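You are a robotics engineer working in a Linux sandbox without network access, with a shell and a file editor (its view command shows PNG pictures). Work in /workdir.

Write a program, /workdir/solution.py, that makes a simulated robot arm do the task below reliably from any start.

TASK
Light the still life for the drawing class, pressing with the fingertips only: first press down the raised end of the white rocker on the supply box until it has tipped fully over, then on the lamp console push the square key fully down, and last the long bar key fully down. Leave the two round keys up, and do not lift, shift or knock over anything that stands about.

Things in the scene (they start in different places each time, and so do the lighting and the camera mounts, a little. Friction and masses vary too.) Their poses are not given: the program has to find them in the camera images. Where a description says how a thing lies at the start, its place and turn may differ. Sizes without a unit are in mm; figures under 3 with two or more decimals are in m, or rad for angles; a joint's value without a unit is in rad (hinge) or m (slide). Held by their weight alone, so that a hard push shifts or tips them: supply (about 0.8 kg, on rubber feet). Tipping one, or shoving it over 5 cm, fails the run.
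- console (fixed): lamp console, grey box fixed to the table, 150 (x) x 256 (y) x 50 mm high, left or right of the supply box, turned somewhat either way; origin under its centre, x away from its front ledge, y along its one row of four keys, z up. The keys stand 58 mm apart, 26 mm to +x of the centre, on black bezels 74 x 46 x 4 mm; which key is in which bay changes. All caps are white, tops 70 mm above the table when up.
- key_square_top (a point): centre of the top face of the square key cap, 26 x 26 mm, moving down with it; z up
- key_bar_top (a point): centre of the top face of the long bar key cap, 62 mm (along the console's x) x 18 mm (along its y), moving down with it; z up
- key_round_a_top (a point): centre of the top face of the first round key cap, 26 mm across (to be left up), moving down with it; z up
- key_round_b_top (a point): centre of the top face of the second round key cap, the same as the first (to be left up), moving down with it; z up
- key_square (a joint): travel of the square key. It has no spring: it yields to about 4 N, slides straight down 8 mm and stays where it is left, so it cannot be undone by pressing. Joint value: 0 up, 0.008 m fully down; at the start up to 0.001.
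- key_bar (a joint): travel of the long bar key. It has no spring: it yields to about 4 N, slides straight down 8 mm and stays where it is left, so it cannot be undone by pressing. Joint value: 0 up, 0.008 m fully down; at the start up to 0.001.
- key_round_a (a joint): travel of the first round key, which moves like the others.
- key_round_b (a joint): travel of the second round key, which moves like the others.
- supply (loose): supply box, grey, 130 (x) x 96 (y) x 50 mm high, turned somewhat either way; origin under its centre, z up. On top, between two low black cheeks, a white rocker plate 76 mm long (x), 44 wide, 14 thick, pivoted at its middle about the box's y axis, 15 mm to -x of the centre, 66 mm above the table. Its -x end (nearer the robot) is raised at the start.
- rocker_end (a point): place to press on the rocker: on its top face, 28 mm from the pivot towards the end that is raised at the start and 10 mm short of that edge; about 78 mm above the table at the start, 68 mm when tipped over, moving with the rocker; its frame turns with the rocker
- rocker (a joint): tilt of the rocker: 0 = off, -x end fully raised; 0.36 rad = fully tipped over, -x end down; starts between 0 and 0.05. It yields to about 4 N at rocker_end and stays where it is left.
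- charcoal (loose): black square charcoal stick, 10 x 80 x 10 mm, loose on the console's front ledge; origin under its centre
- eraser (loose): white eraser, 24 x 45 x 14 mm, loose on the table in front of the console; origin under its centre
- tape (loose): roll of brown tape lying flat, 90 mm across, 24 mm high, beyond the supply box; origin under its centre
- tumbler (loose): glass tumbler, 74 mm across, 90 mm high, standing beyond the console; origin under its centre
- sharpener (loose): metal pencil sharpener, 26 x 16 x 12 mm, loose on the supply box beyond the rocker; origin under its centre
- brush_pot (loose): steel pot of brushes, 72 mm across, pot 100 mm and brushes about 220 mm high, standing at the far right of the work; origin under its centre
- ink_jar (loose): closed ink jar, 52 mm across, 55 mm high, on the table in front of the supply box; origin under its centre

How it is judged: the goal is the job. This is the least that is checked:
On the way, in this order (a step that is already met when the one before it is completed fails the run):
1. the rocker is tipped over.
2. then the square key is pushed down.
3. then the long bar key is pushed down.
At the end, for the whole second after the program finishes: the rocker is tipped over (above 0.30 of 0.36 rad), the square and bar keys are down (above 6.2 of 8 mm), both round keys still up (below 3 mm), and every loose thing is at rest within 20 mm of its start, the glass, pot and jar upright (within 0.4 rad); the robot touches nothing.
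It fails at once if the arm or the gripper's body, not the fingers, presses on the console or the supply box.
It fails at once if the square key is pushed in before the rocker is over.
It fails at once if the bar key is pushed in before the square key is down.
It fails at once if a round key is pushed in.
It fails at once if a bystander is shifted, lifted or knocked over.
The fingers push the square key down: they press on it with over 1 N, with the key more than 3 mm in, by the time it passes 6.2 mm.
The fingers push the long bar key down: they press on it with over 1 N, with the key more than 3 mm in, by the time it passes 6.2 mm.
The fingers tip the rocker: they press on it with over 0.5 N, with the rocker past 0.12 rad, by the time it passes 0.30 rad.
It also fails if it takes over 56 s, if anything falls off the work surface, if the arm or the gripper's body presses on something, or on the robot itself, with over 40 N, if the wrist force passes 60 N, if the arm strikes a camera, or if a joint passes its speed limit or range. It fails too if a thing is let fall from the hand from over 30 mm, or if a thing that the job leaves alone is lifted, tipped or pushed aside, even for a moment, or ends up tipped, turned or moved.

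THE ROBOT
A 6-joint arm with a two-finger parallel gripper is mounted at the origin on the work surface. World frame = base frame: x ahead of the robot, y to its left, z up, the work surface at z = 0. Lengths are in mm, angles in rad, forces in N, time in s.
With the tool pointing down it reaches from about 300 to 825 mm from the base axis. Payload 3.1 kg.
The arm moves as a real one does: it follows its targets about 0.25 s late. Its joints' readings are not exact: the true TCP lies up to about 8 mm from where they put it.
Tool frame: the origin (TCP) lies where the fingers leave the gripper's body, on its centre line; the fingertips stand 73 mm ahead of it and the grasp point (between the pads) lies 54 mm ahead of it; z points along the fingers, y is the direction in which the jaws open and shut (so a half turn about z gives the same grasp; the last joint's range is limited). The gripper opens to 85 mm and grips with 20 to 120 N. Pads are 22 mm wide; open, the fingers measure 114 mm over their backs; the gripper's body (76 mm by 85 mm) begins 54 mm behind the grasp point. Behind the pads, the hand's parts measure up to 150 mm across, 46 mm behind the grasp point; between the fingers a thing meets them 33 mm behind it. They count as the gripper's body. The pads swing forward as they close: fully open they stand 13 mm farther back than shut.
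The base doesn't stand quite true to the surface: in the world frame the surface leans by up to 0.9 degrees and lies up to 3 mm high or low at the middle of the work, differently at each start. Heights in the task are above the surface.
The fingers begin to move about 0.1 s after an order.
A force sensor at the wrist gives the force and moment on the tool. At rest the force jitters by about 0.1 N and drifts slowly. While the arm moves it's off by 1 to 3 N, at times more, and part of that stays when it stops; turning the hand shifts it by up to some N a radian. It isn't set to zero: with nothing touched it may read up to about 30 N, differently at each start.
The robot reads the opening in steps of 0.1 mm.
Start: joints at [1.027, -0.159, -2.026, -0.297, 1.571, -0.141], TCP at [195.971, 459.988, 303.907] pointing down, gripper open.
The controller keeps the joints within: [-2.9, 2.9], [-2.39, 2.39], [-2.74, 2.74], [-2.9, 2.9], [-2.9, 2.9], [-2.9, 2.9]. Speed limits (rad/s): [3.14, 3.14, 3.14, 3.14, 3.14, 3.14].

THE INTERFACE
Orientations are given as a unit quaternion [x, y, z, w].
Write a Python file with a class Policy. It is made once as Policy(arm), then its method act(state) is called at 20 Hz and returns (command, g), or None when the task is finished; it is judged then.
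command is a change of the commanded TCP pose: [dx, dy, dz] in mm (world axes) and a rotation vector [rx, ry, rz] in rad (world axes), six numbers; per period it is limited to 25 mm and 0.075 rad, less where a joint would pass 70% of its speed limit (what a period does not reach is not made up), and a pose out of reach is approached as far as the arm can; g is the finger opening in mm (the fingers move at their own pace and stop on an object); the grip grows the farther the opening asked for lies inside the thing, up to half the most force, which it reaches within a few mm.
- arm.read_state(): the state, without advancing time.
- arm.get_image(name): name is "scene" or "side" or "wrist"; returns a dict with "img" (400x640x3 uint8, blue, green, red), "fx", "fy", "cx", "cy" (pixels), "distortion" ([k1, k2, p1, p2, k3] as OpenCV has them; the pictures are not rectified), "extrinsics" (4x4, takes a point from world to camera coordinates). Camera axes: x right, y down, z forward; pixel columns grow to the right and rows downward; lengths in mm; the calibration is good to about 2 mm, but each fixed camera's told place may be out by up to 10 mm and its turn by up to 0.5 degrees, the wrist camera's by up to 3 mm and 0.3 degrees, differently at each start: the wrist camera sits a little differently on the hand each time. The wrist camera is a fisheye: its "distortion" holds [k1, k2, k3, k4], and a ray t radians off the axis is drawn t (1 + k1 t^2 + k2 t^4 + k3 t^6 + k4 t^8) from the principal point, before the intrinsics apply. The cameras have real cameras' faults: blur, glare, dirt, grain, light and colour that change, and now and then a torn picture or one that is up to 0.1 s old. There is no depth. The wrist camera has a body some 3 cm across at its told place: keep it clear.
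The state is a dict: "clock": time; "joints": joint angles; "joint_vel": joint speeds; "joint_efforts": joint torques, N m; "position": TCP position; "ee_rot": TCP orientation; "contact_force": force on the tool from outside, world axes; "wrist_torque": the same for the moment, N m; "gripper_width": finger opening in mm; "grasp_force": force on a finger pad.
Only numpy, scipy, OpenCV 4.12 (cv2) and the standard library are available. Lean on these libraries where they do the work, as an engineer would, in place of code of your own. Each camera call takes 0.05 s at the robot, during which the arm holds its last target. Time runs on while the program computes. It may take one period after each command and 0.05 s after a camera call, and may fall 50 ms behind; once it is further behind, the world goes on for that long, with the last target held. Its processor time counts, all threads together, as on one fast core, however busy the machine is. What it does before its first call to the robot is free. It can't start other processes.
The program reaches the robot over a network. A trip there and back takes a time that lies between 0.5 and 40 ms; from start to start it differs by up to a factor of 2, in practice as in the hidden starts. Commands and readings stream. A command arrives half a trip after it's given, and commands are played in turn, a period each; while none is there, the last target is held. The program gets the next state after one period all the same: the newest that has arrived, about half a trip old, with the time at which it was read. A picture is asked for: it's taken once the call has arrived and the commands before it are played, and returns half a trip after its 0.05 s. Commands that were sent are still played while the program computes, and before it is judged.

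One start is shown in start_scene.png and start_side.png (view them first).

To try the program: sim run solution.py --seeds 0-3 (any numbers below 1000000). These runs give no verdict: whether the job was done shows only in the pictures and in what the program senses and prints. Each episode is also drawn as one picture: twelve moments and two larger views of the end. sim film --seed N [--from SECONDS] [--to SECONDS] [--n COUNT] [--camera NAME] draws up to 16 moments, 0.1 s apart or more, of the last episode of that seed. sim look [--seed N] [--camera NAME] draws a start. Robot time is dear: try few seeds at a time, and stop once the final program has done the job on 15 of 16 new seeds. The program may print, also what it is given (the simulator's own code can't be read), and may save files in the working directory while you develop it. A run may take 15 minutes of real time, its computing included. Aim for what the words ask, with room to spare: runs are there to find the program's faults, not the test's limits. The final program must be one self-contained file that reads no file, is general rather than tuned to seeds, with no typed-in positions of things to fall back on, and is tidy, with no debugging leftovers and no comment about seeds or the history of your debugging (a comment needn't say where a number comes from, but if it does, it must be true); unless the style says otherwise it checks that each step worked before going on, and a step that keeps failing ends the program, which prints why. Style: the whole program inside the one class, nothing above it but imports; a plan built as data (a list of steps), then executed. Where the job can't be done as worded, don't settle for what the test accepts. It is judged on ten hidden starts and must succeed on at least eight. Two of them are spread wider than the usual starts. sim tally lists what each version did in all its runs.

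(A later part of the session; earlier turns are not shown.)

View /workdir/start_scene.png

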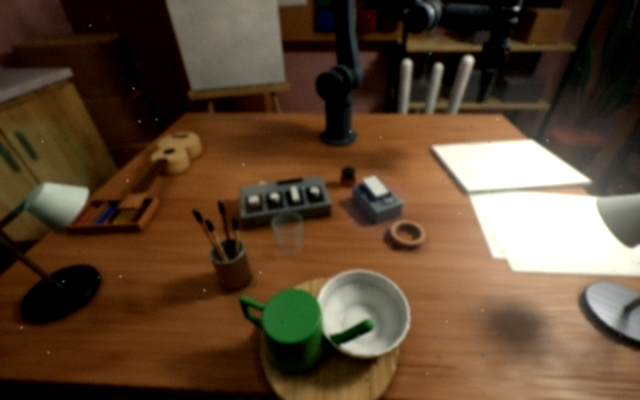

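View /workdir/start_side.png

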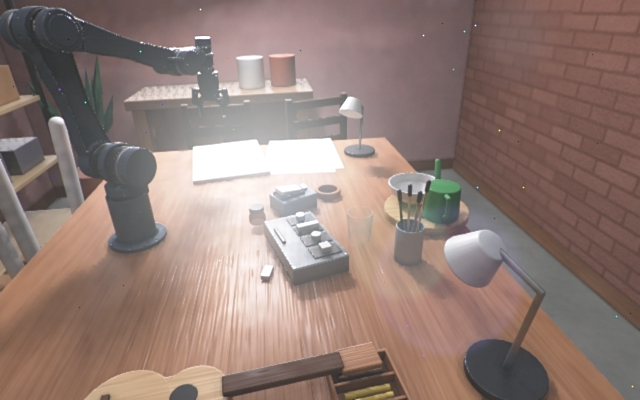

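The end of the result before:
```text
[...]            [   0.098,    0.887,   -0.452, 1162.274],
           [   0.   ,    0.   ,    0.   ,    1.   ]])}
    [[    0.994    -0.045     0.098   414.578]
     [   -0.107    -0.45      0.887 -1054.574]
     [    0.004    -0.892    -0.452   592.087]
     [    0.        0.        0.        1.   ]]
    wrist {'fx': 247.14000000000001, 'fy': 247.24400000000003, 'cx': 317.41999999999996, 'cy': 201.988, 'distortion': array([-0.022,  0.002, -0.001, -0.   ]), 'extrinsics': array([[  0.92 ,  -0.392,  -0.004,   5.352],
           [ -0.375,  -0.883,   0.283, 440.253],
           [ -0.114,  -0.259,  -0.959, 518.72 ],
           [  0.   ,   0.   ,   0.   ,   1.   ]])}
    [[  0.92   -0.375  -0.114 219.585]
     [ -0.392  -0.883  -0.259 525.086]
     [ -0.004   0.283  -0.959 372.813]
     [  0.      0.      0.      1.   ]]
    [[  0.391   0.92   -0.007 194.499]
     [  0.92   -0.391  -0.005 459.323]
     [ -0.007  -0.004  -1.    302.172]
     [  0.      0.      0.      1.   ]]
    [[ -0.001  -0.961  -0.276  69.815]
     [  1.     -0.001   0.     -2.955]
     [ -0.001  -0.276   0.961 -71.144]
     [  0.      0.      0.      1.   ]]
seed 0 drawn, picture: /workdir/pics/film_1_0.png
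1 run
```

```bash
cd /workdir; cat > dev/probe.py <<'E'
import numpy as np, cv2, pickle, time
from scipy.spatial.transform import Rotation as R
class Policy:
    def __init__(s, arm):
        s.arm=arm; s.g=s.run(); s.st=None; s.log=[]; s.tr=[]
    def act(s,st):
        s.st=st; s.tr.append(st)
        return next(s.g,None)
    def move(s,p,yaw,g,v=350):
        p=np.array(p,float); r=R.from_euler('z',yaw)*R.from_euler('x',np.pi)
        d=p-s.p; w=(r*s.r.inv()).as_rotvec()
        n=int(max(np.linalg.norm(d)/v*1.57,np.linalg.norm(w)/1.0*1.57,.4)*20)
        u=np.diff((1-np.cos(np.linspace(0,np.pi,n+1)))/2)
        for k in u: yield np.r_[d*k,w*k],g
        s.p,s.r=p,r
        for k in range(14): yield np.zeros(6),g
    def snap(s,n='wrist'):
        s.log.append((n,s.arm.get_image(n),s.st))
    def run(s):
        np.set_printoptions(precision=3,suppress=True)
        s.p=s.st['position'].copy(); s.r=R.from_quat(s.st['ee_rot'])
        s.snap('scene');s.snap('side')
        for p,g in [((490,130,320),85),((490,0,320),85),((490,-130,320),0)]:
            yield from s.move(p,0,g); s.snap(); print(s.st['clock'],s.st['position'],s.st['ee_rot'],s.st['joints'],s.st['contact_force'])
        pickle.dump((s.log,s.tr),open('/workdir/dev/data/a_%d.pkl'%(time.time()*1000),'wb'))
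E
sim run dev/probe.py --seeds 0-3; ls dev/data
```

```text
seed 0: ran (6.8 s)
  peaks (forces smoothed over 0.04 s; joint_speed as a share of its limit): {'wrist_N': 3.59, 'joint_speed': 0.24}
  printed:
    2.7833 [491.284 130.844 321.674] [ 1.    -0.     0.004  0.002] [ 0.123 -0.149 -1.971 -0.257  1.565  0.124] [ 3.416  3.893 -8.122]
    4.1 [491.757   0.986 322.089] [ 1.    -0.     0.004  0.002] [-0.14  -0.203 -2.016 -0.25   1.567 -0.139] [ 3.237  3.874 -7.716]
    5.425 [ 491.208 -128.834  321.407] [ 1.    -0.     0.003  0.002] [-0.395 -0.152 -1.974 -0.259  1.569 -0.394] [ 3.142  3.986 -7.87 ]
seed 1: ran (6.78 s)
  peaks (forces smoothed over 0.04 s; joint_speed as a share of its limit): {'wrist_N': 3.61, 'joint_speed': 0.24}
  printed:
    2.775 [493.185 131.857 325.143] [ 1.    -0.001  0.007  0.003] [ 0.125 -0.147 -1.962 -0.257  1.564  0.128] [-0.307 -4.307 -1.949]
    4.0917 [493.675   2.016 325.611] [ 1.    -0.002  0.007  0.003] [-0.138 -0.202 -2.008 -0.25   1.567 -0.135] [-0.085 -4.144 -2.101]
    5.4083 [ 493.139 -127.78   324.92 ] [ 1.    -0.001  0.006  0.002] [-0.392 -0.151 -1.967 -0.259  1.571 -0.389] [-0.239 -4.418 -2.187]
seed 2: ran (6.79 s)
  peaks (forces smoothed over 0.04 s; joint_speed as a share of its limit): {'wrist_N': 3.33, 'joint_speed': 0.24}
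  printed:
    2.775 [491.795 132.451 325.15 ] [1.    0.    0.007 0.003] [ 0.127 -0.151 -1.966 -0.256  1.564  0.126] [-0.379 -1.671 -6.758]
    4.1 [492.282   2.582 325.615] [ 1.    -0.     0.007  0.003] [-0.137 -0.207 -2.012 -0.25   1.567 -0.137] [-0.227 -1.983 -6.601]
    5.4167 [ 491.717 -127.269  324.925] [1.    0.    0.006 0.003] [-0.392 -0.156 -1.971 -0.258  1.571 -0.392] [-0.735 -1.613 -6.584]
seed 3: ran (6.83 s)
  peaks (forces smoothed over 0.04 s; joint_speed as a share of its limit): {'wrist_N': 3.82, 'joint_speed': 0.24}
  printed:
    2.7917 [489.6   133.379 325.148] [1.    0.003 0.007 0.002] [ 0.129 -0.157 -1.971 -0.256  1.564  0.124] [ 2.273 -0.472  0.003]
    4.1167 [490.103   3.564 325.63 ] [1.    0.002 0.007 0.003] [-0.136 -0.214 -2.017 -0.248  1.568 -0.14 ] [ 2.384 -0.279  0.185]
    5.4417 [ 489.534 -126.212  324.909] [1.    0.002 0.006 0.002] [-0.392 -0.164 -1.977 -0.256  1.572 -0.397] [ 2.306 -0.255  0.268]
seed 0 drawn, picture: /workdir/pics/film_5_0.png
seed 1 drawn, picture: /workdir/pics/film_5_1.png
seed 2 drawn, picture: /workdir/pics/film_5_2.png
seed 3 drawn, picture: /workdir/pics/film_5_3.png
4 run
a_1799213011473.pkl
a_1799213011490.pkl
a_1799213011752.pkl
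a_1799213012218.pkl
```

```bash
cd /workdir; cat > dev/v.py <<'E'
import pickle,glob,cv2,numpy as np
rows=[]
for f in sorted(glob.glob('dev/data/a_*')):
    log,tr=pickle.load(open(f,'rb'))
    print(f,tr[0]['position'])
    rows.append(np.hstack([l[1]['img'] for l in log[2:]]))
cv2.imwrite('dev/o.png',np.vstack(rows))
E
python3 dev/v.py
```

View /workdir/dev/o.png

```text
dev/data/a_1799213011473.pkl [193.9694592  457.71207118 298.65212281]
dev/data/a_1799213011490.pkl [194.49850734 459.32282617 302.17218069]
dev/data/a_1799213011752.pkl [192.58141712 458.30136923 298.6561606 ]
dev/data/a_1799213012218.pkl [196.1640682  456.76099007 298.64936127]
```

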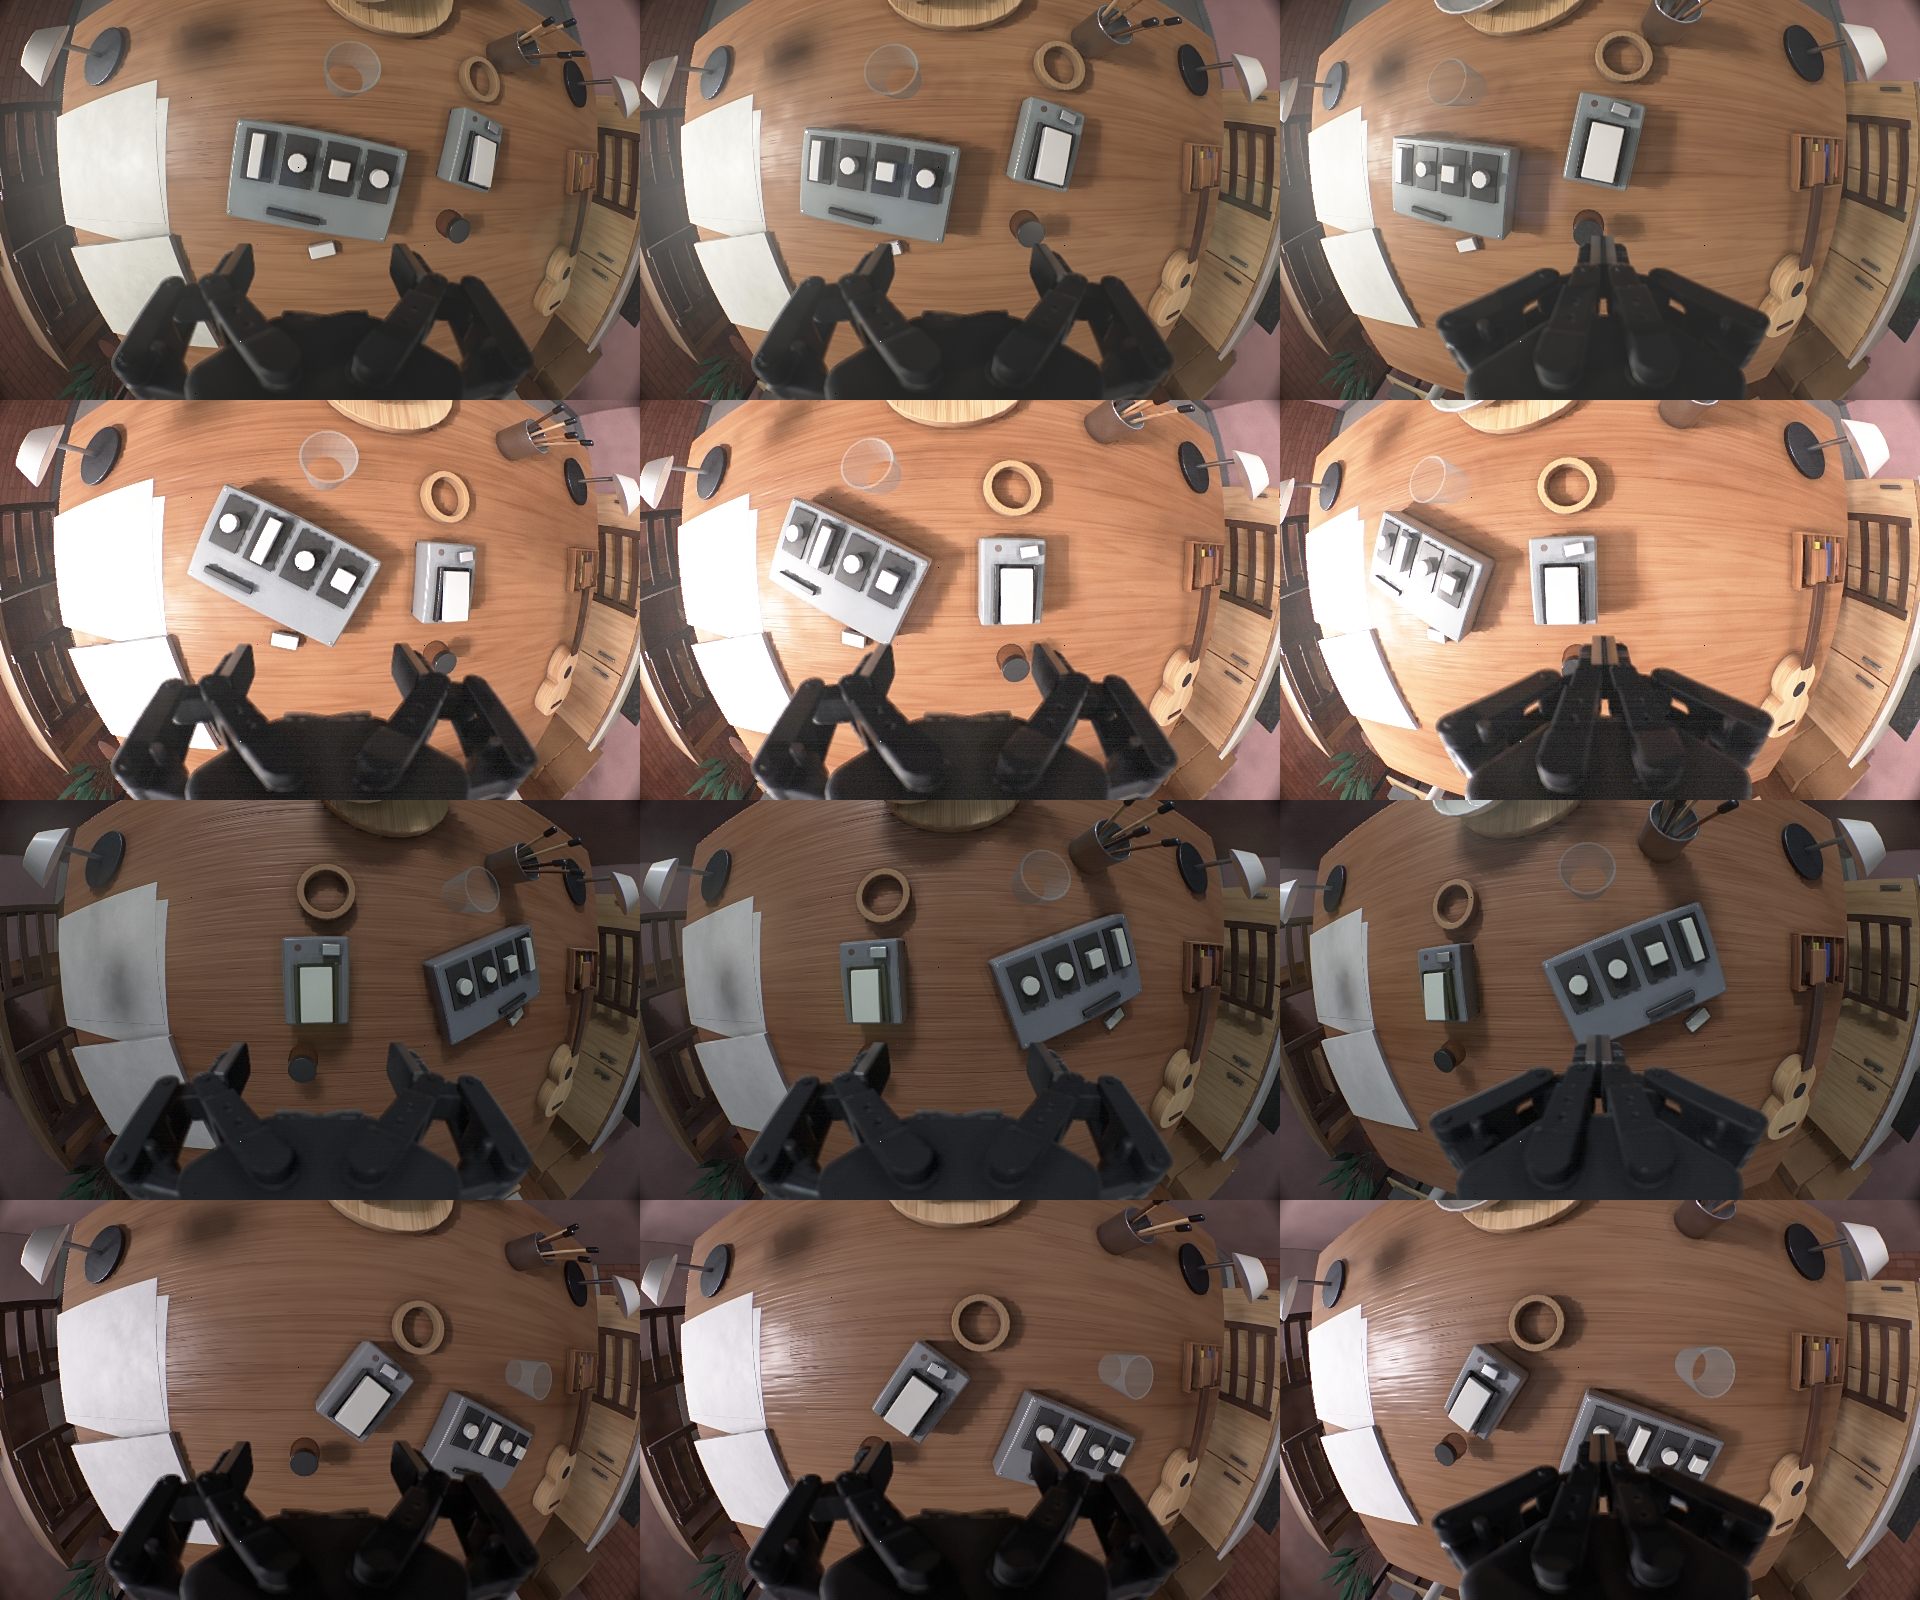

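```bash
cd /workdir; cat > dev/u.py <<'E'
import pickle,glob,cv2,numpy as np
def proj(im,P):
    E=im['extrinsics']; c=P@E[:3,:3].T+E[:3,3]
    r=np.hypot(c[...,0],c[...,1])+1e-9; t=np.arctan2(r,c[...,2]); k=im['distortion']; t2=t*t
    d=t*(1+t2*(k[0]+t2*(k[1]+t2*(k[2]+t2*k[3]))))/r
    return np.stack([im['fx']*c[...,0]*d+im['cx'],im['fy']*c[...,1]*d+im['cy']],-1)
def ortho(im,z,x0=850,x1=250,y0=450,y1=-450,res=1.5):
    X,Y=np.meshgrid(np.arange(x0,x1,-res),np.arange(y0,y1,-res),indexing='ij')
    uv=proj(im,np.stack([X,Y,X*0+z],-1)).astype(np.float32)
    return cv2.remap(im['img'],uv,None,cv2.INTER_CUBIC)
E
cat > dev/v.py <<'E'
from u import *
rows=[]
for f in sorted(glob.glob('dev/data/a_*')):
    log,tr=pickle.load(open(f,'rb'))
    r=[]
    for l in log[2:]:
        o=ortho(l[1],70)
        for x in range(300,850,100): cv2.putText(o,str(x),(0,int((850-x)/1.5)),0,.4,(255,0,0))
        for y in range(-400,450,100): cv2.putText(o,str(y),(int((450-y)/1.5),10),0,.4,(255,0,0))
        r.append(o)
    rows.append(np.hstack(r))
cv2.imwrite('dev/o.png',np.vstack(rows))
E
python3 dev/v.py
```

View /workdir/dev/o.png

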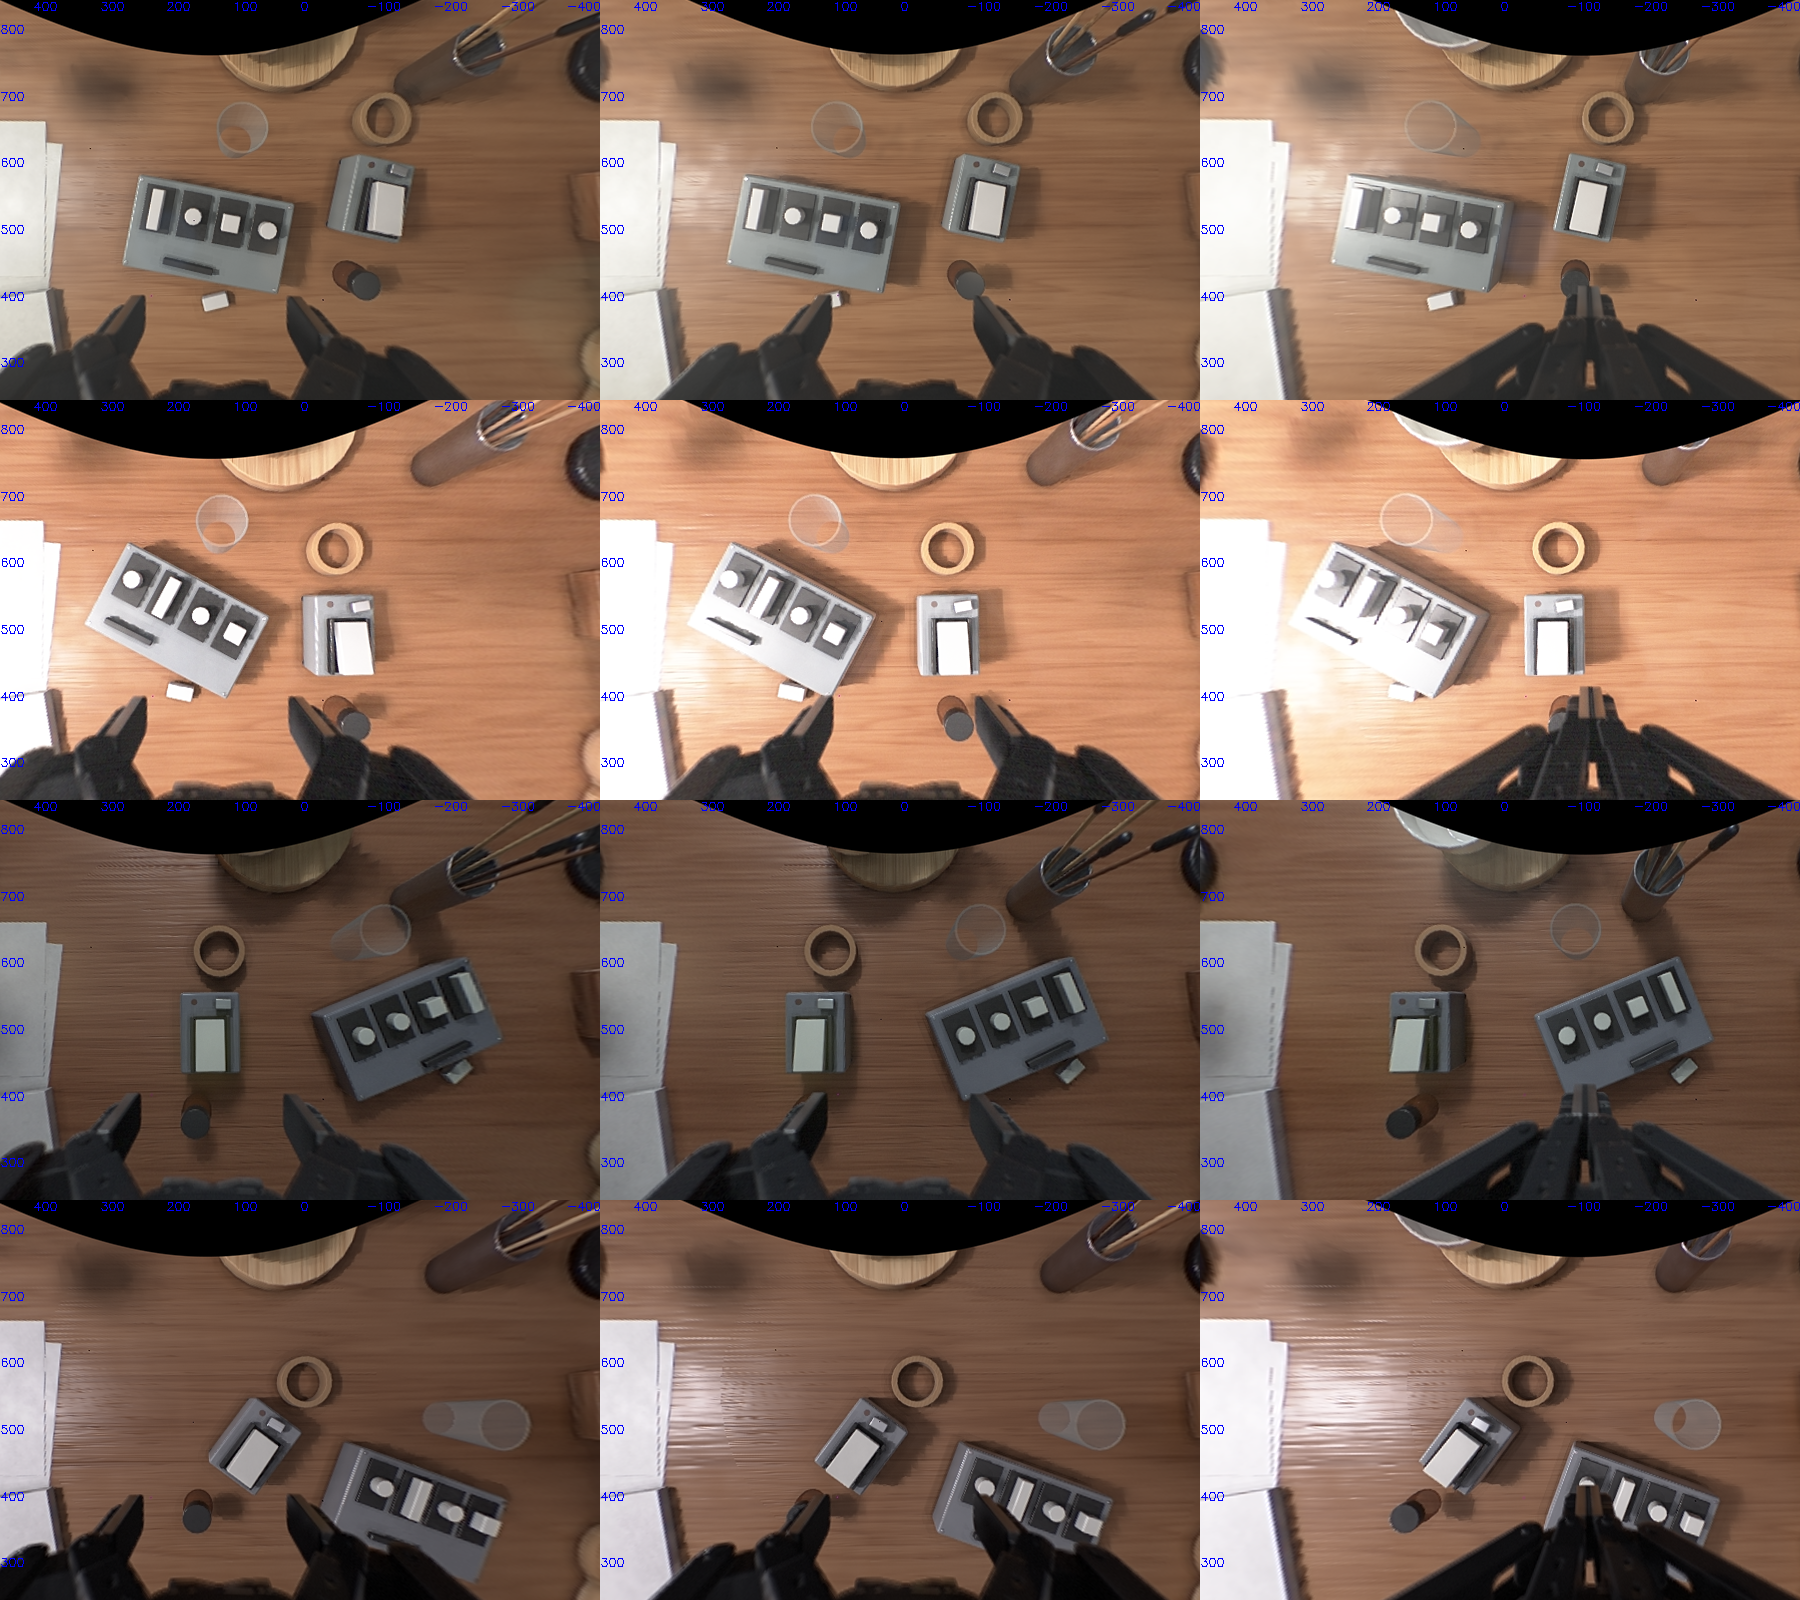

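```bash
cd /workdir; cat > dev/v.py <<'E'
from u import *
import time
def comp(ims,z=66,res=2.5):
    X,Y=np.meshgrid(np.arange(200,800,res),np.arange(-500,500,res),indexing='ij')
    P=np.stack([X,Y,X*0+z],-1); S=0;W=1e-6
    for im in ims:
        uv=proj(im,P).astype(np.float32)
        g=im['img'].min(2).astype(np.float32); g=np.sqrt(g/g.mean())
        c=np.linalg.inv(im['extrinsics'])[:3,3]
        w=((c[2]-z)/np.linalg.norm(P-c,axis=-1))**8*((uv[...,1]<230)&(uv[...,1]>1)&(abs(uv[...,0]-320)<315))
        S=S+w*cv2.remap(g,uv,None,1);W=W+w
    return ((S+1e-6)/W).astype(np.float32)
def templ(boxes,res=2.5):
    x0,y0,l,w,_=boxes[0]
    X,Y=np.meshgrid(x0+(np.arange(l//res)-(l//res-1)/2)*res,y0+(np.arange(w//res)-(w//res-1)/2)*res,indexing='ij')
    t=np.zeros(X.shape,np.float32)
    for x,y,l,w,v in boxes: t[(abs(X-x)<l/2)&(abs(Y-y)<w/2)]=v
    return cv2.GaussianBlur(t,(0,0),1)
B=[-87,-29,29,87]
T={'c':templ([(26,0,96,252,.5)]+[(26,y,74,46,0) for y in B]+[(26,y,26,24,1) for y in B]),
   's':templ([(-12,0,106,92,.45),(-15,0,80,62,0),(-15,0,76,44,1)])}
out=[]
for f in sorted(glob.glob('dev/data/a_*')):
    log,tr=pickle.load(open(f,'rb'))
    t0=time.time()
    o=comp([l[1] for l in log[2:]]); out.append(o*110)
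    for k,t in T.items():
        res=[]
        for a in range(-70,71,4):
            M=cv2.getRotationMatrix2D((200,120),a,1); M[:,2]+=(0,80)
            r=cv2.warpAffine(o,M,(400,400),borderValue=1)
            m=cv2.matchTemplate(r,t,cv2.TM_CCOEFF_NORMED)
            for j in range(4):
                _,s,_,p=cv2.minMaxLoc(m); cv2.circle(m,p,14,-1,-1)
                q=cv2.invertAffineTransform(M)@[p[0]+(t.shape[1]-1)/2,p[1]+(t.shape[0]-1)/2,1]
                res.append((round(s,2),a,int(200+q[1]*2.5),int(-500+q[0]*2.5)))
        res.sort(reverse=True); keep=[]
        for r in res:
            if all(np.hypot(r[2]-q[2],r[3]-q[3])>35 for q in keep): keep.append(r)
        print(k,keep[:4])
    print(time.time()-t0)
cv2.imwrite('dev/o.png',np.vstack([np.hstack(out[:2]),np.hstack(out[2:])]))
# lamp heads
from scipy.optimize import least_squares
log,tr=pickle.load(open(sorted(glob.glob('dev/data/a_*'))[2],'rb'))
for name,px in [('right lamp',[(627,90),(611,73),(602,48)]),('left',[(45,55),(18,78),(2,100)])]:
    r=least_squares(lambda p:np.concatenate([proj(l[1],p)-u for l,u in zip(log[2:],px)]),[700,0,150.]);print(name,r.x,r.fun)
E
python3 dev/v.py
```

View /workdir/dev/o.png

```text
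c [(0.66, 10, 519, 132), (0.59, 10, 509, 75), (0.54, 10, 529, 188), (0.47, 10, 499, 19)]
s [(0.94, 10, 541, -132), (0.63, 10, 549, 228), (0.62, 70, 745, -5), (0.6, 62, 758, -47)]
0.2164602279663086
c [(0.61, 30, 541, 173), (0.48, 30, 567, 224), (0.47, 30, 512, 124), (0.44, 30, 482, 72)]
s [(0.84, -2, 479, -79), (0.69, 70, 759, -37), (0.61, -38, 680, 104), (0.6, 70, 750, -3)]
0.2127671241760254
c [(0.71, -22, 527, -178), (0.7, -22, 506, -125), (0.59, -22, 551, -231), (0.56, -22, 484, -72)]
s [(0.89, 2, 486, 136), (0.67, 70, 752, -31), (0.59, 70, 448, -155), (0.56, 70, 788, 79)]
0.20423436164855957
c [(0.29, 58, 346, -171), (0.29, 22, 476, -229), (0.28, 18, 472, -79), (0.26, -62, 445, -201)]
s [(0.88, 38, 464, 70), (0.67, 70, 750, -11), (0.61, 70, 759, -45), (0.58, -14, 518, -305)]
0.20313692092895508
right lamp [ 807.58994048 -675.82600115  184.76634112] [ 0.78755459 -2.02131442  4.46012178 -1.19089874 -4.01474952  2.79642893]
left [738.84994334 526.43596719 224.82136135] [-1.35222766 -2.06657349  0.75484363  2.5410404   1.4841689  -0.26167427]
[ WARN:0@0.856] global loadsave.cpp:1063 imwrite_ Unsupported depth image for selected encoder is fallbacked to CV_8U.
```

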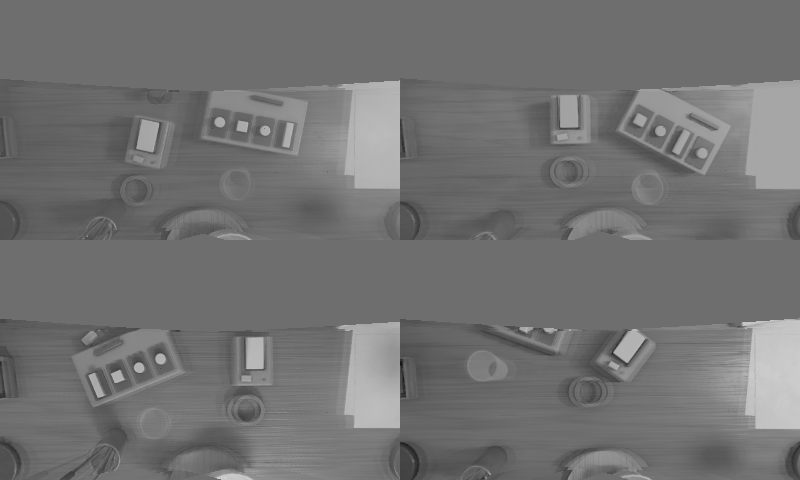

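```bash
cd /workdir; cat > solution.py <<'E'
import itertools

import cv2
import numpy as np
from scipy.optimize import least_squares
from scipy.spatial.transform import Rotation


class Policy:
    """Tips the rocker, then pushes the square key and the bar key, with the shut fingertips.

    The wrist camera finds both boxes from high up, then measures each from close by.
    Every press ends on force, and is checked by measuring the box again.
    Lengths are in mm, angles in rad, forces in N, time in s.

    A box's estimate is a vector: x, y, z, roll, pitch, yaw, then its joint values
    (the rocker's tilt, or the travel of the key in each bay).
    """

    class StepFailed(Exception):
        """A step did not do what it should; the text says why."""

    # The robot
    PERIOD = 0.05
    TIME_LIMIT = 56.0
    FINGER_LENGTH = 73.0
    SPEED = 380.0
    TURN_SPEED = 1.3
    MIN_REACH = 315.0
    LAST_CLEAR_ROW = 228  # the fingers hide the wrist picture below this row

    # The things, in their own frames
    BOX_TOP, BEZEL_TOP, KEY_TOP = 50.0, 54.0, 70.0
    KEY_ROW_X = 26.0
    BAYS_Y = (-87.0, -29.0, 29.0, 87.0)
    BEZEL = (74.0, 46.0)
    CAPS = {"square": (26.0, 26.0), "bar": (62.0, 18.0), "round": (26.0, 26.0)}
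    KEY_TRAVEL = 8.0
    ROCKER = (76.0, 44.0)
    ROCKER_PIVOT = (-15.0, 0.0, 66.0)
    ROCKER_END = (-28.0, 0.0, 7.0)  # from the pivot, in the plate's frame
    ROCKER_TRAVEL = 0.36

    # Looking
    SURVEY_VIEWS = ((380.0, 190.0, 390.0), (380.0, 0.0, 390.0), (380.0, -190.0, 390.0))
    MAP_X, MAP_Y, MAP_STEP = (200.0, 760.0), (-500.0, 500.0), 2.5
    CLOSE_VIEWS = {  # places of the camera in the box's frame
        "supply": ((-15.0, 60.0 - 30, 270.0), (-15.0, -70.0, 270.0)),
        "console": ((-25.0, 45.0, 275.0), (35.0, -10.0, 275.0), (-25.0, -75.0, 275.0)),
    }
    MIN_MATCH = 0.45
    MIN_EDGES_FOUND = 0.5
    MIN_SHAPE_LEAD = 0.15

    # Pressing
    HOVER = 35.0
    STANDOFF = 9.0
    PRESS_SPEED = 6.0
    STOP_FORCE = 12.0
    OVERTRAVEL = 9.0
    TRIES = 3

    def __init__(self, arm):
        self.arm = arm
        self.state = None
        self.boxes = {}
        self.bays = None
        self.plan = [
            ("find the two boxes", self.survey, ()),
            ("measure the supply box", self.measure, ("supply",)),
            ("tip the rocker", self.operate, ("supply", "rocker")),
            ("measure the console", self.measure, ("console",)),
            ("push the square key", self.operate, ("console", "square")),
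            ("push the bar key", self.operate, ("console", "bar")),
        ]
        self.commands = self.execute()

    def act(self, state):
        self.state = state
        command = next(self.commands, None)
        return None if command is None else (command, 0.0)

    # ------------------------------------------------------------------ the plan's steps

    def execute(self):
        """Runs the plan, yielding one command a period. Every step ends clear of all things."""
        for title, step, arguments in self.plan:
            for attempt in range(self.TRIES):
                try:
                    yield from step(*arguments, attempt)
                    break
                except self.StepFailed as failure:
                    print(f"Could not {title}: {failure}.")
            else:
                print(f"Stopping: failed {self.TRIES} times to {title}.")
                return
        print("Done: the rocker is over, the square and bar keys are down.")

    def survey(self, attempt):
        pictures = []
        for place in self.SURVEY_VIEWS[::-1 if attempt % 2 else 1]:
            yield from self.move(np.add(place, ((0.0, 70.0, -40.0)[attempt], 0.0, 0.0)), 0.0)
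            pictures.append(self.picture())
        self.boxes = self.find_boxes(pictures)

    def measure(self, box, attempt):
        """Refines a box's estimate from close views; names the keys on the console's first look."""
        pictures = []
        frame = self.boxes[box]
        yaw = self.hand_yaw(box)
        places = [self.to_world(frame, np.add(view, (-12.0 * attempt, 0.0, 12.0 * attempt)))
                  - self.camera_offset(yaw) for view in self.CLOSE_VIEWS[box]]
        if np.linalg.norm(places[-1] - self.state["position"]) < np.linalg.norm(places[0] - self.state["position"]):
            places.reverse()
        for place in places:
            yield from self.move(place, yaw)
            pictures.append(self.picture())
        self.boxes[box] = self.fit_supply(pictures) if box == "supply" else self.fit_console(pictures)

    def operate(self, box, part, attempt):
        """Presses a part to its stop, then checks by sight that it went all the way."""
        yield from self.press(*self.stroke(part), self.hand_yaw(box))
        yield from self.measure(box, attempt)
        print(part, self.boxes[box].round(3))

    def stroke(self, part):
        """Where the fingertips meet a part that is up, and where they are when it is fully down."""
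        if part == "rocker":
            ends = [self.on_rocker(np.array(self.ROCKER_END), tilt) for tilt in (0.0, self.ROCKER_TRAVEL)]
            return self.to_world(self.boxes["supply"], np.array(ends))
        y = self.BAYS_Y[self.bays.index(part)]
        ends = [(self.KEY_ROW_X, y, self.KEY_TOP - travel) for travel in (0.0, self.KEY_TRAVEL)]
        return self.to_world(self.boxes["console"], np.array(ends))

    # ------------------------------------------------------------------ moving

    def hand_yaw(self, box):
        """Keeps the camera on the hand's left, away from the tall brushes at the far right."""
        return self.boxes[box][5] + np.pi / 2

    @staticmethod
    def pointing_down(yaw):
        return Rotation.from_euler("xz", (np.pi, yaw))

    def camera_offset(self, yaw):
        return self.pointing_down(yaw).apply(self.camera_on_hand)

    def move(self, place, yaw):
        """Moves in a straight line from rest to rest, with the tool pointing down."""
        place = np.array(place, float)
        place[:2] *= max(1.0, self.MIN_REACH / np.linalg.norm(place[:2]))
        turn = self.pointing_down(yaw) * Rotation.from_quat(self.state["ee_rot"]).inv()
        yield from self.glide(place - self.state["position"], turn.as_rotvec())
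        yield from self.settle()

    def glide(self, shift, turn=(0.0, 0.0, 0.0)):
        peak_time = max(np.linalg.norm(shift) / self.SPEED, np.linalg.norm(turn) / self.TURN_SPEED)
        duration = max(np.pi / 2 * peak_time, np.sqrt(np.linalg.norm(shift) / 250.0), self.PERIOD)
        phase = np.linspace(0.0, np.pi, int(np.ceil(duration / self.PERIOD)) + 1)
        for share in np.diff(-np.cos(phase)) / 2:
            yield np.r_[shift, turn] * share

    def settle(self):
        for period in range(30):
            yield np.zeros(6)
            if period >= 6 and np.abs(self.state["joint_vel"]).max() < 0.006:
                return

    def press(self, top, bottom, yaw):
        """Lowers the fingertips on to top until they meet a hard stop, then lifts them clear."""
        up = np.array([0.0, 0.0, 1.0])
        tcp = top + self.FINGER_LENGTH * up
        yield from self.move(tcp + self.HOVER * up, yaw)
        yield from self.move(tcp + self.STANDOFF * up, yaw)
        rest = []
        for _ in range(4):
            rest.append(self.state["contact_force"])
            yield np.zeros(6)
        rest = np.mean(rest, axis=0)
        start = self.state["position"][2]
        step = self.PRESS_SPEED * self.PERIOD
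        lowered, force = 0.0, 0.0
        while force < self.STOP_FORCE and start - lowered > bottom[2] + self.FINGER_LENGTH - self.OVERTRAVEL:
            yield np.array([0.0, 0.0, -step, 0.0, 0.0, 0.0])
            lowered += step
            force = np.linalg.norm(self.state["contact_force"] - rest)
        miss = self.state["position"][2] - self.FINGER_LENGTH - bottom[2]
        print("miss", miss, force, self.state["clock"])
        yield np.array([0.0, 0.0, 2.0, 0.0, 0.0, 0.0])
        yield from self.glide((lowered + self.HOVER) * up)
        yield from self.settle()

    # ------------------------------------------------------------------ the camera

    def picture(self):
        """The median of three wrist pictures, which drops a torn one and calms the grain."""
        shots = [self.arm.get_image("wrist") for _ in range(3)]
        picture = dict(shots[-1])
        picture["img"] = np.sort([shot["img"] for shot in shots], axis=0)[1].astype(np.float32)
        picture["grey"] = cv2.GaussianBlur(picture["img"].mean(axis=2), (0, 0), 0.7)
        picture["eye"] = np.linalg.inv(picture["extrinsics"])[:3, 3]
        hand = Rotation.from_quat(self.state["ee_rot"])
        self.camera_on_hand = hand.inv().apply(picture["eye"] - self.state["position"])
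        return picture

    @staticmethod
    def project(picture, points):
        extrinsics = picture["extrinsics"]
        local = points.reshape(-1, 1, 3) @ extrinsics[:3, :3].T + extrinsics[:3, 3]
        matrix = np.array([[picture["fx"], 0, picture["cx"]], [0, picture["fy"], picture["cy"]], [0, 0, 1]])
        pixels = cv2.fisheye.distortPoints(local[..., :2] / local[..., 2:], matrix, picture["distortion"][:4])
        return pixels.reshape(*points.shape[:-1], 2)

    @staticmethod
    def sample(image, pixels):
        return cv2.remap(image, pixels.astype(np.float32), None, cv2.INTER_LINEAR, borderMode=cv2.BORDER_REPLICATE)

    def in_view(self, picture, pixels):
        last = (picture["img"].shape[1] - 3, self.LAST_CLEAR_ROW)
        return np.all((pixels > 2) & (pixels < last), axis=-1)

    @staticmethod
    def to_world(frame, points):
        return points @ Rotation.from_euler("xyz", frame[3:6]).as_matrix().T + frame[:3]

    # ------------------------------------------------------------------ finding the boxes

    def top_view(self, pictures):
        """Blends the pictures into a map at about key height: brightness and greyness."""
        x, y = np.meshgrid(np.arange(*self.MAP_X, self.MAP_STEP), np.arange(*self.MAP_Y, self.MAP_STEP),
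                           indexing="ij")
        points = np.dstack([x, y, np.full_like(x, 64.0)])
        total, weights = 0.0, 0.0
        for picture in pictures:
            pixels = self.project(picture, points)
            low, high = picture["img"].min(axis=2), picture["img"].max(axis=2)
            layers = np.dstack([np.sqrt(low / low.mean()), (low + 1) / (high + 1)])
            rays = picture["eye"] - points
            weight = (rays[..., 2] / np.linalg.norm(rays, axis=2)) ** 8 * self.in_view(picture, pixels)
            total = total + weight[..., None] * self.sample(layers, pixels)
            weights = weights + weight
        seen = weights > 0
        view = total / np.where(seen, weights, 1.0)[..., None]
        view[~seen] = np.median(view[seen], axis=0)
        return view.astype(np.float32)

    def template(self, size, patches):
        """Draws patches (x, y, length, width, value) on a map tile centred on a box's origin."""
        axes = [(np.arange(n) - (n - 1) / 2) * self.MAP_STEP for n in np.floor_divide(size, self.MAP_STEP)]
        x, y = np.meshgrid(*axes, indexing="ij")
        tile = np.zeros(x.shape, np.float32)
        for at_x, at_y, length, width, value in patches:
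            tile[(abs(x - at_x) < length / 2) & (abs(y - at_y) < width / 2)] = value
        return cv2.GaussianBlur(tile, (0, 0), 1.0)

    def find_boxes(self, pictures):
        """Matches a drawing of each box, at every turn, against the top view."""
        row, pivot = self.KEY_ROW_X, self.ROCKER_PIVOT[0]
        panel = [(0, 0, 150, 256, 0.25)]
        for y in self.BAYS_Y:
            panel += [(row, y, *self.BEZEL, -0.2), (row, y, 26, 22, 0.7)]
        models = {
            "console": ((174, 280), (150, 256), [panel + [(row, y, *self.CAPS["bar"], 0.7)] for y in self.BAYS_Y]),
            "supply": ((154, 120), (130, 96),
                       [[(0, 0, 130, 96, 0.2), (pivot, 0, 80, 62, -0.2), (pivot, 0, *self.ROCKER, 0.7)]]),
        }
        view = self.top_view(pictures)
        side = max(view.shape)
        centre = np.array([view.shape[1], view.shape[0]]) / 2
        boxes = {}
        for box, (size, footprint, drawings) in models.items():
            outline = self.template(size, [(0, 0, *footprint, 1.0)])
            tiles = [self.template(size, drawing) for drawing in drawings]
            best = (-np.inf,)
            for degrees in range(-68, 69, 4):
                warp = cv2.getRotationMatrix2D(tuple(centre), -degrees, 1.0)
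                warp[:, 2] += side / 2 - centre
                bright, grey = cv2.split(cv2.warpAffine(view, warp, (side, side), borderMode=cv2.BORDER_REPLICATE))
                match = np.max([cv2.matchTemplate(bright, tile, cv2.TM_CCOEFF_NORMED) for tile in tiles], axis=0)
                match = 0.7 * match + 0.3 * cv2.matchTemplate(grey, outline, cv2.TM_CCOEFF_NORMED)
                _, score, _, corner = cv2.minMaxLoc(match)
                cell = cv2.invertAffineTransform(warp) @ np.r_[corner + (np.array(outline.shape[::-1]) - 1) / 2, 1]
                best = max(best, (score, cell[1], cell[0], np.radians(degrees)))
            score, cell_x, cell_y, yaw = best
            print(box, np.round(best, 2))
            if score < self.MIN_MATCH:
                raise self.StepFailed(f"nothing looks like the {box} (best match {score:.2f})")
            place = (self.MAP_X[0] + cell_x * self.MAP_STEP, self.MAP_Y[0] + cell_y * self.MAP_STEP)
            boxes[box] = np.r_[place, 0.0, 0.0, 0.0, yaw, np.zeros(4 if box == "console" else 1)]
        return boxes

    # ------------------------------------------------------------------ measuring a box

    @staticmethod
    def outline(size, centre, disc=False):
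        """Points round a level rectangle or disc, with the outward direction at each."""
        if disc:
            angles = np.linspace(0.0, 2 * np.pi, 32, endpoint=False)
            outward = np.c_[np.cos(angles), np.sin(angles), np.zeros(32)]
            return centre + outward * size[0] / 2, outward
        points, outward = [], []
        for axis, sign in itertools.product((0, 1), (-1, 1)):
            half = size[1 - axis] / 2 - 1.5
            for along in np.linspace(-half, half, int(2 * half / 3) + 1):
                outward.append(sign * np.eye(3)[axis])
                points.append(outward[-1] * size[axis] / 2 + along * np.eye(3)[1 - axis])
        return centre + np.array(points), np.array(outward)

    def on_rocker(self, points, tilt):
        """From the plate's frame to the supply box's."""
        return Rotation.from_euler("y", self.ROCKER_TRAVEL / 2 - tilt).apply(points) + self.ROCKER_PIVOT

    def cap_outline(self, bay, shape):
        centre = np.array([self.KEY_ROW_X, self.BAYS_Y[bay], self.KEY_TOP])
        return self.outline(self.CAPS[shape], centre, disc=shape == "round")

    def find_edges(self, picture, points, darker, reach):
        """Searches across each point for a step from bright to dark, in the world direction darker.

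        Returns the step's pixel, the direction searched in the picture, and its contrast.
        """
        pixels = self.project(picture, points)
        across = self.project(picture, points + darker) - pixels
        offsets = np.arange(-reach - 1.0, reach + 1.01, 0.25)
        profile = self.sample(picture["grey"], pixels[:, None] + offsets[:, None] * across[:, None])
        inner, outer, offsets = profile[:, :-8], profile[:, 8:], offsets[4:-4]
        contrast = (inner - outer) / (profile.max(axis=1, keepdims=True) + 8.0)
        peak = np.argmax(contrast * (1 - 0.3 * (offsets / reach) ** 2), axis=1)
        found = pixels + offsets[peak, None] * across
        strength = contrast[np.arange(len(peak)), peak] * (abs(offsets[peak]) < reach)
        return found, across / np.linalg.norm(across, axis=1, keepdims=True), strength

    def usable(self, picture, points, darker, raised):
        """Edges in view; of a raised white part only the far ones, as its sides blur the near ones."""
        far = np.sum((points - picture["eye"]) * darker, axis=1) > -3.0
        return self.in_view(picture, self.project(picture, points)) & (far | ~raised)

    def fit(self, pictures, estimate, shape, darker, raised, reaches, expected, spread):
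        """Moves a model until its edges lie on those in the pictures.

        shape(joint values) gives the edge points in the box's frame. The estimate is drawn
        gently towards expected, each entry with its own spread.
        """
        def edge_points(guess):
            return self.to_world(guess, shape(guess[6:]))

        def residuals(guess, matches):
            points = edge_points(guess)
            errors = [np.sum((self.project(picture, points[index]) - found) * across, axis=1)
                      for picture, index, found, across in matches]
            errors = np.concatenate(errors)
            return np.r_[errors / (1 + (errors / tolerance) ** 2) ** 0.4, (guess - expected) / spread]

        for reach in reaches:
            points = edge_points(estimate)
            directions = self.to_world(estimate, darker) - estimate[:3]
            matches, sought = [], 0
            for picture in pictures:
                index = np.flatnonzero(self.usable(picture, points, directions, raised))
                if len(index):
                    found, across, strength = self.find_edges(picture, points[index], directions[index], reach)
                    good = strength > 0.06
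                    sought += len(index)
                    if good.any():
                        matches.append((picture, index[good], found[good], across[good]))
            if not matches:
                raise self.StepFailed("no edges of the box are in view")
            tolerance = reach / 3
            result = least_squares(residuals, estimate, args=(matches,), x_scale=spread, max_nfev=12, ftol=1e-3)
            estimate = result.x
        share = np.sum(abs(result.fun[:-len(estimate)]) < 0.7) / sought
        print("  fit", estimate.round(3), round(share, 2), sought)
        if share < self.MIN_EDGES_FOUND:
            raise self.StepFailed(f"only {share:.0%} of the model's edges are where they should be")
        return estimate

    def fit_supply(self, pictures):
        plate, outward = self.outline(self.ROCKER, np.array([0.0, 0.0, self.ROCKER_END[2]]))
        start = self.boxes["supply"]
        expected = np.r_[start[:3], 0.0, 0.0, start[5:]]
        return self.fit(pictures, start, lambda tilt: self.on_rocker(plate, tilt[0]), outward,
                        np.ones(len(plate), bool), (9.0, 6.0, 3.0, 2.0), expected,
                        np.array([10.0, 10.0, 10.0, 0.003, 0.003, 0.1, 0.3]))

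    def fit_console(self, pictures):
        estimate = self.boxes["console"]
        expected = np.r_[estimate[:3], 0.0, 0.0, estimate[5:]]
        spread = np.array([10.0, 10.0, 10.0, 0.01, 0.01, 0.1, 8.0, 8.0, 8.0, 8.0])
        rims = [self.outline(self.BEZEL, np.array([self.KEY_ROW_X, y, self.BEZEL_TOP])) for y in self.BAYS_Y]
        rim_points, rim_darker = np.vstack([rim[0] for rim in rims]), -np.vstack([rim[1] for rim in rims])
        flat = np.zeros(len(rim_points), bool)
        if self.bays is None:
            estimate = self.fit(pictures, estimate, lambda _: rim_points, rim_darker, flat,
                                (9.0, 6.0, 3.0), expected, spread)
            self.bays = self.name_keys(pictures, estimate)
        caps = [self.cap_outline(bay, shape) for bay, shape in enumerate(self.bays)]
        darker = np.vstack([rim_darker] + [outward for _, outward in caps])

        def shape(travels):
            return np.vstack([rim_points] + [cap - (0.0, 0.0, travel) for (cap, _), travel in zip(caps, travels)])

        return self.fit(pictures, estimate, shape, darker, np.arange(len(darker)) >= len(flat),
                        (5.0, 3.0, 2.0), expected, spread)

    def name_keys(self, pictures, estimate):
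        """The order of the caps whose outlines suit the pictures best."""
        scores = {}
        for bay, shape in itertools.product(range(4), self.CAPS):
            cap, outward = self.cap_outline(bay, shape)
            darker = self.to_world(estimate, outward) - estimate[:3]
            trials = []
            for shift in itertools.product((-1.0, 0.0, 1.0), repeat=3):
                points = self.to_world(estimate, cap + np.multiply(shift, (1, 1, 2)))
                contrasts = []
                for picture in pictures:
                    use = self.usable(picture, points, darker, np.ones(len(points), bool))
                    pixels = self.project(picture, np.stack([points - 1.2 * darker, points + 1.2 * darker]))
                    inner, outer = self.sample(picture["grey"], pixels)
                    contrasts.append(((inner - outer) / (inner + outer + 8.0))[use])
                contrasts = np.concatenate(contrasts)
                trials.append(np.sqrt(contrasts.clip(0)).mean() ** 2 if len(contrasts) else 0.0)
            scores[bay, shape] = max(trials)
        table = np.array([[scores[bay, shape] for shape in self.CAPS] for bay in range(4)])
        print(table.round(2))
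        table /= table.max(axis=1, keepdims=True) + 1e-6
        names = list(self.CAPS)
        ranked = sorted((sum(table[bay, names.index(shape)] for bay, shape in enumerate(order)), order)
                        for order in set(itertools.permutations(("square", "bar", "round", "round"))))
        print(ranked[-2:])
        if ranked[-1][0] - ranked[-2][0] < self.MIN_SHAPE_LEAD:
            raise self.StepFailed("the caps' shapes cannot be told apart")
        return ranked[-1][1]
E
cat > dev/wrap.py <<'E'


import pickle, time
_Base = Policy
class Policy(_Base):
    def __init__(s, arm):
        np.set_printoptions(suppress=True, linewidth=160)
        s.log=[]; s.tr=[]; s.calls=[]
        super().__init__(arm)
    def act(s, st):
        r=super().act(st); s.tr.append((st, None if r is None else r[0]))
        if r is None or (st['clock']>54.5 and not hasattr(s,'dumped')):
            s.dumped=1
            name='/workdir/dev/data/b_%d.pkl'%(time.time()*1000); print(name)
            pickle.dump((s.calls,s.tr),open(name,'wb'))
        return r
    def rec(s,kind,pictures):
        s.calls.append((kind,[{**{k:v for k,v in p.items() if k!='grey'},'img':p['img'].astype(np.uint8)} for p in pictures],{k:v.copy() for k,v in s.boxes.items()},s.bays,s.state['clock']))
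    def find_boxes(s,p): s.rec('find',p); return super().find_boxes(p)
    def fit_supply(s,p,*a): s.rec('supply',p); return super().fit_supply(p,*a)
    def fit_console(s,p,*a): s.rec('console',p); return super().fit_console(p,*a)
E
cat > dev/t.py <<'E'
import sys; sys.path.insert(0,'.')
from u import *
from solution import Policy
import time
for f in sorted(glob.glob('dev/data/a_*'))[:3]:
    log,tr=pickle.load(open(f,'rb'))
    p=Policy(None); pics=[]
    for l in log[2:]:
        q=dict(l[1]); q['img']=q['img'].astype(np.float32); q['grey']=cv2.GaussianBlur(q['img'].mean(2),(0,0),.7); q['eye']=np.linalg.inv(q['extrinsics'])[:3,3]; pics.append(q)
    t=time.process_time(); p.boxes=p.find_boxes(pics); print(time.process_time()-t)
    for fn in (p.fit_supply,p.fit_console):
        t=time.process_time()
        try: fn(pics)
        except p.StepFailed as e: print(e)
        print(time.process_time()-t)
E
python3 dev/t.py
```

```text
console [ 7.3000e-01  1.1865e+02  2.5533e+02 -2.1000e-01]
supply [  0.89 141.46 146.2   -0.21]
0.538802208
  fit [ 5.52324e+02 -1.34857e+02 -2.77200e+00 -0.00000e+00 -0.00000e+00
 -2.17000e-01  8.00000e-03] 1.0 184
0.015481554000000175
  fit [ 4.94597e+02  1.37232e+02  3.59000e-01  5.00000e-03  1.20000e-02
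 -1.86000e-01  0.00000e+00  0.00000e+00  0.00000e+00  0.00000e+00] 0.82 936
[[0.14 0.01 0.34]
 [0.29 0.   0.17]
 [0.1  0.01 0.25]
 [0.02 0.13 0.03]]
[(np.float32(2.9865112), ('square', 'round', 'round', 'bar')), (np.float32(3.9999819), ('round', 'square', 'round', 'bar'))]
  fit [ 4.94499e+02  1.37262e+02  1.01000e-01  1.00000e-03  1.40000e-02
 -1.86000e-01  7.24000e-01 -2.96000e-01 -3.96000e-01 -2.54000e-01] 0.91 1174
0.12003084600000014
console [  0.72 127.08 275.23  -0.49]
supply [8.1000e-01 1.1719e+02 1.6879e+02 7.0000e-02]
0.6980646530000001
  fit [ 4.9378e+02 -7.8378e+01  2.4570e+00  0.0000e+00  0.0000e+00  1.9000e-02
 -4.0000e-03] 1.0 117
0.01251644499999971
  fit [ 5.17375e+02  1.87231e+02  6.69500e+00  5.00000e-03  2.50000e-02
 -4.85000e-01  0.00000e+00  0.00000e+00  0.00000e+00  0.00000e+00] 0.75 936
[[0.2  0.   0.12]
 [0.07 0.01 0.17]
 [0.02 0.12 0.03]
 [0.03 0.   0.1 ]]
[(np.float32(3.0071898), ('round', 'square', 'bar', 'round')), (np.float32(3.99997), ('square', 'round', 'bar', 'round'))]
  fit [ 5.17571e+02  1.87306e+02  5.81800e+00  4.00000e-03  1.30000e-02
 -4.85000e-01 -1.70400e+00 -6.98000e-01 -1.01700e+00  2.60000e-02] 0.82 1177
0.12533493100000026
console [  0.73 122.71 124.31   0.42]
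supply [  0.88 120.   254.5    0.  ]
0.7082757929999999
  fit [ 4.98778e+02  1.35457e+02  9.56000e-01  0.00000e+00 -0.00000e+00
  1.50000e-02 -1.20000e-02] 1.0 142
0.012875494999999848
  fit [ 5.02398e+02 -1.90415e+02 -1.90200e+00  5.00000e-03  1.80000e-02
  3.93000e-01  0.00000e+00  0.00000e+00  0.00000e+00  0.00000e+00] 0.85 936
[[0.03 0.24 0.05]
 [0.33 0.01 0.23]
 [0.16 0.01 0.39]
 [0.17 0.01 0.4 ]]
[(np.float32(3.1299798), ('bar', 'round', 'round', 'square')), (np.float32(3.9999876), ('bar', 'square', 'round', 'round'))]
  fit [ 5.02372e+02 -1.90343e+02 -1.57000e+00  7.00000e-03  2.40000e-02
  3.92000e-01  1.54700e+00  4.94000e-01  1.49300e+00  1.61600e+00] 0.93 1169
0.12450832300000014
```

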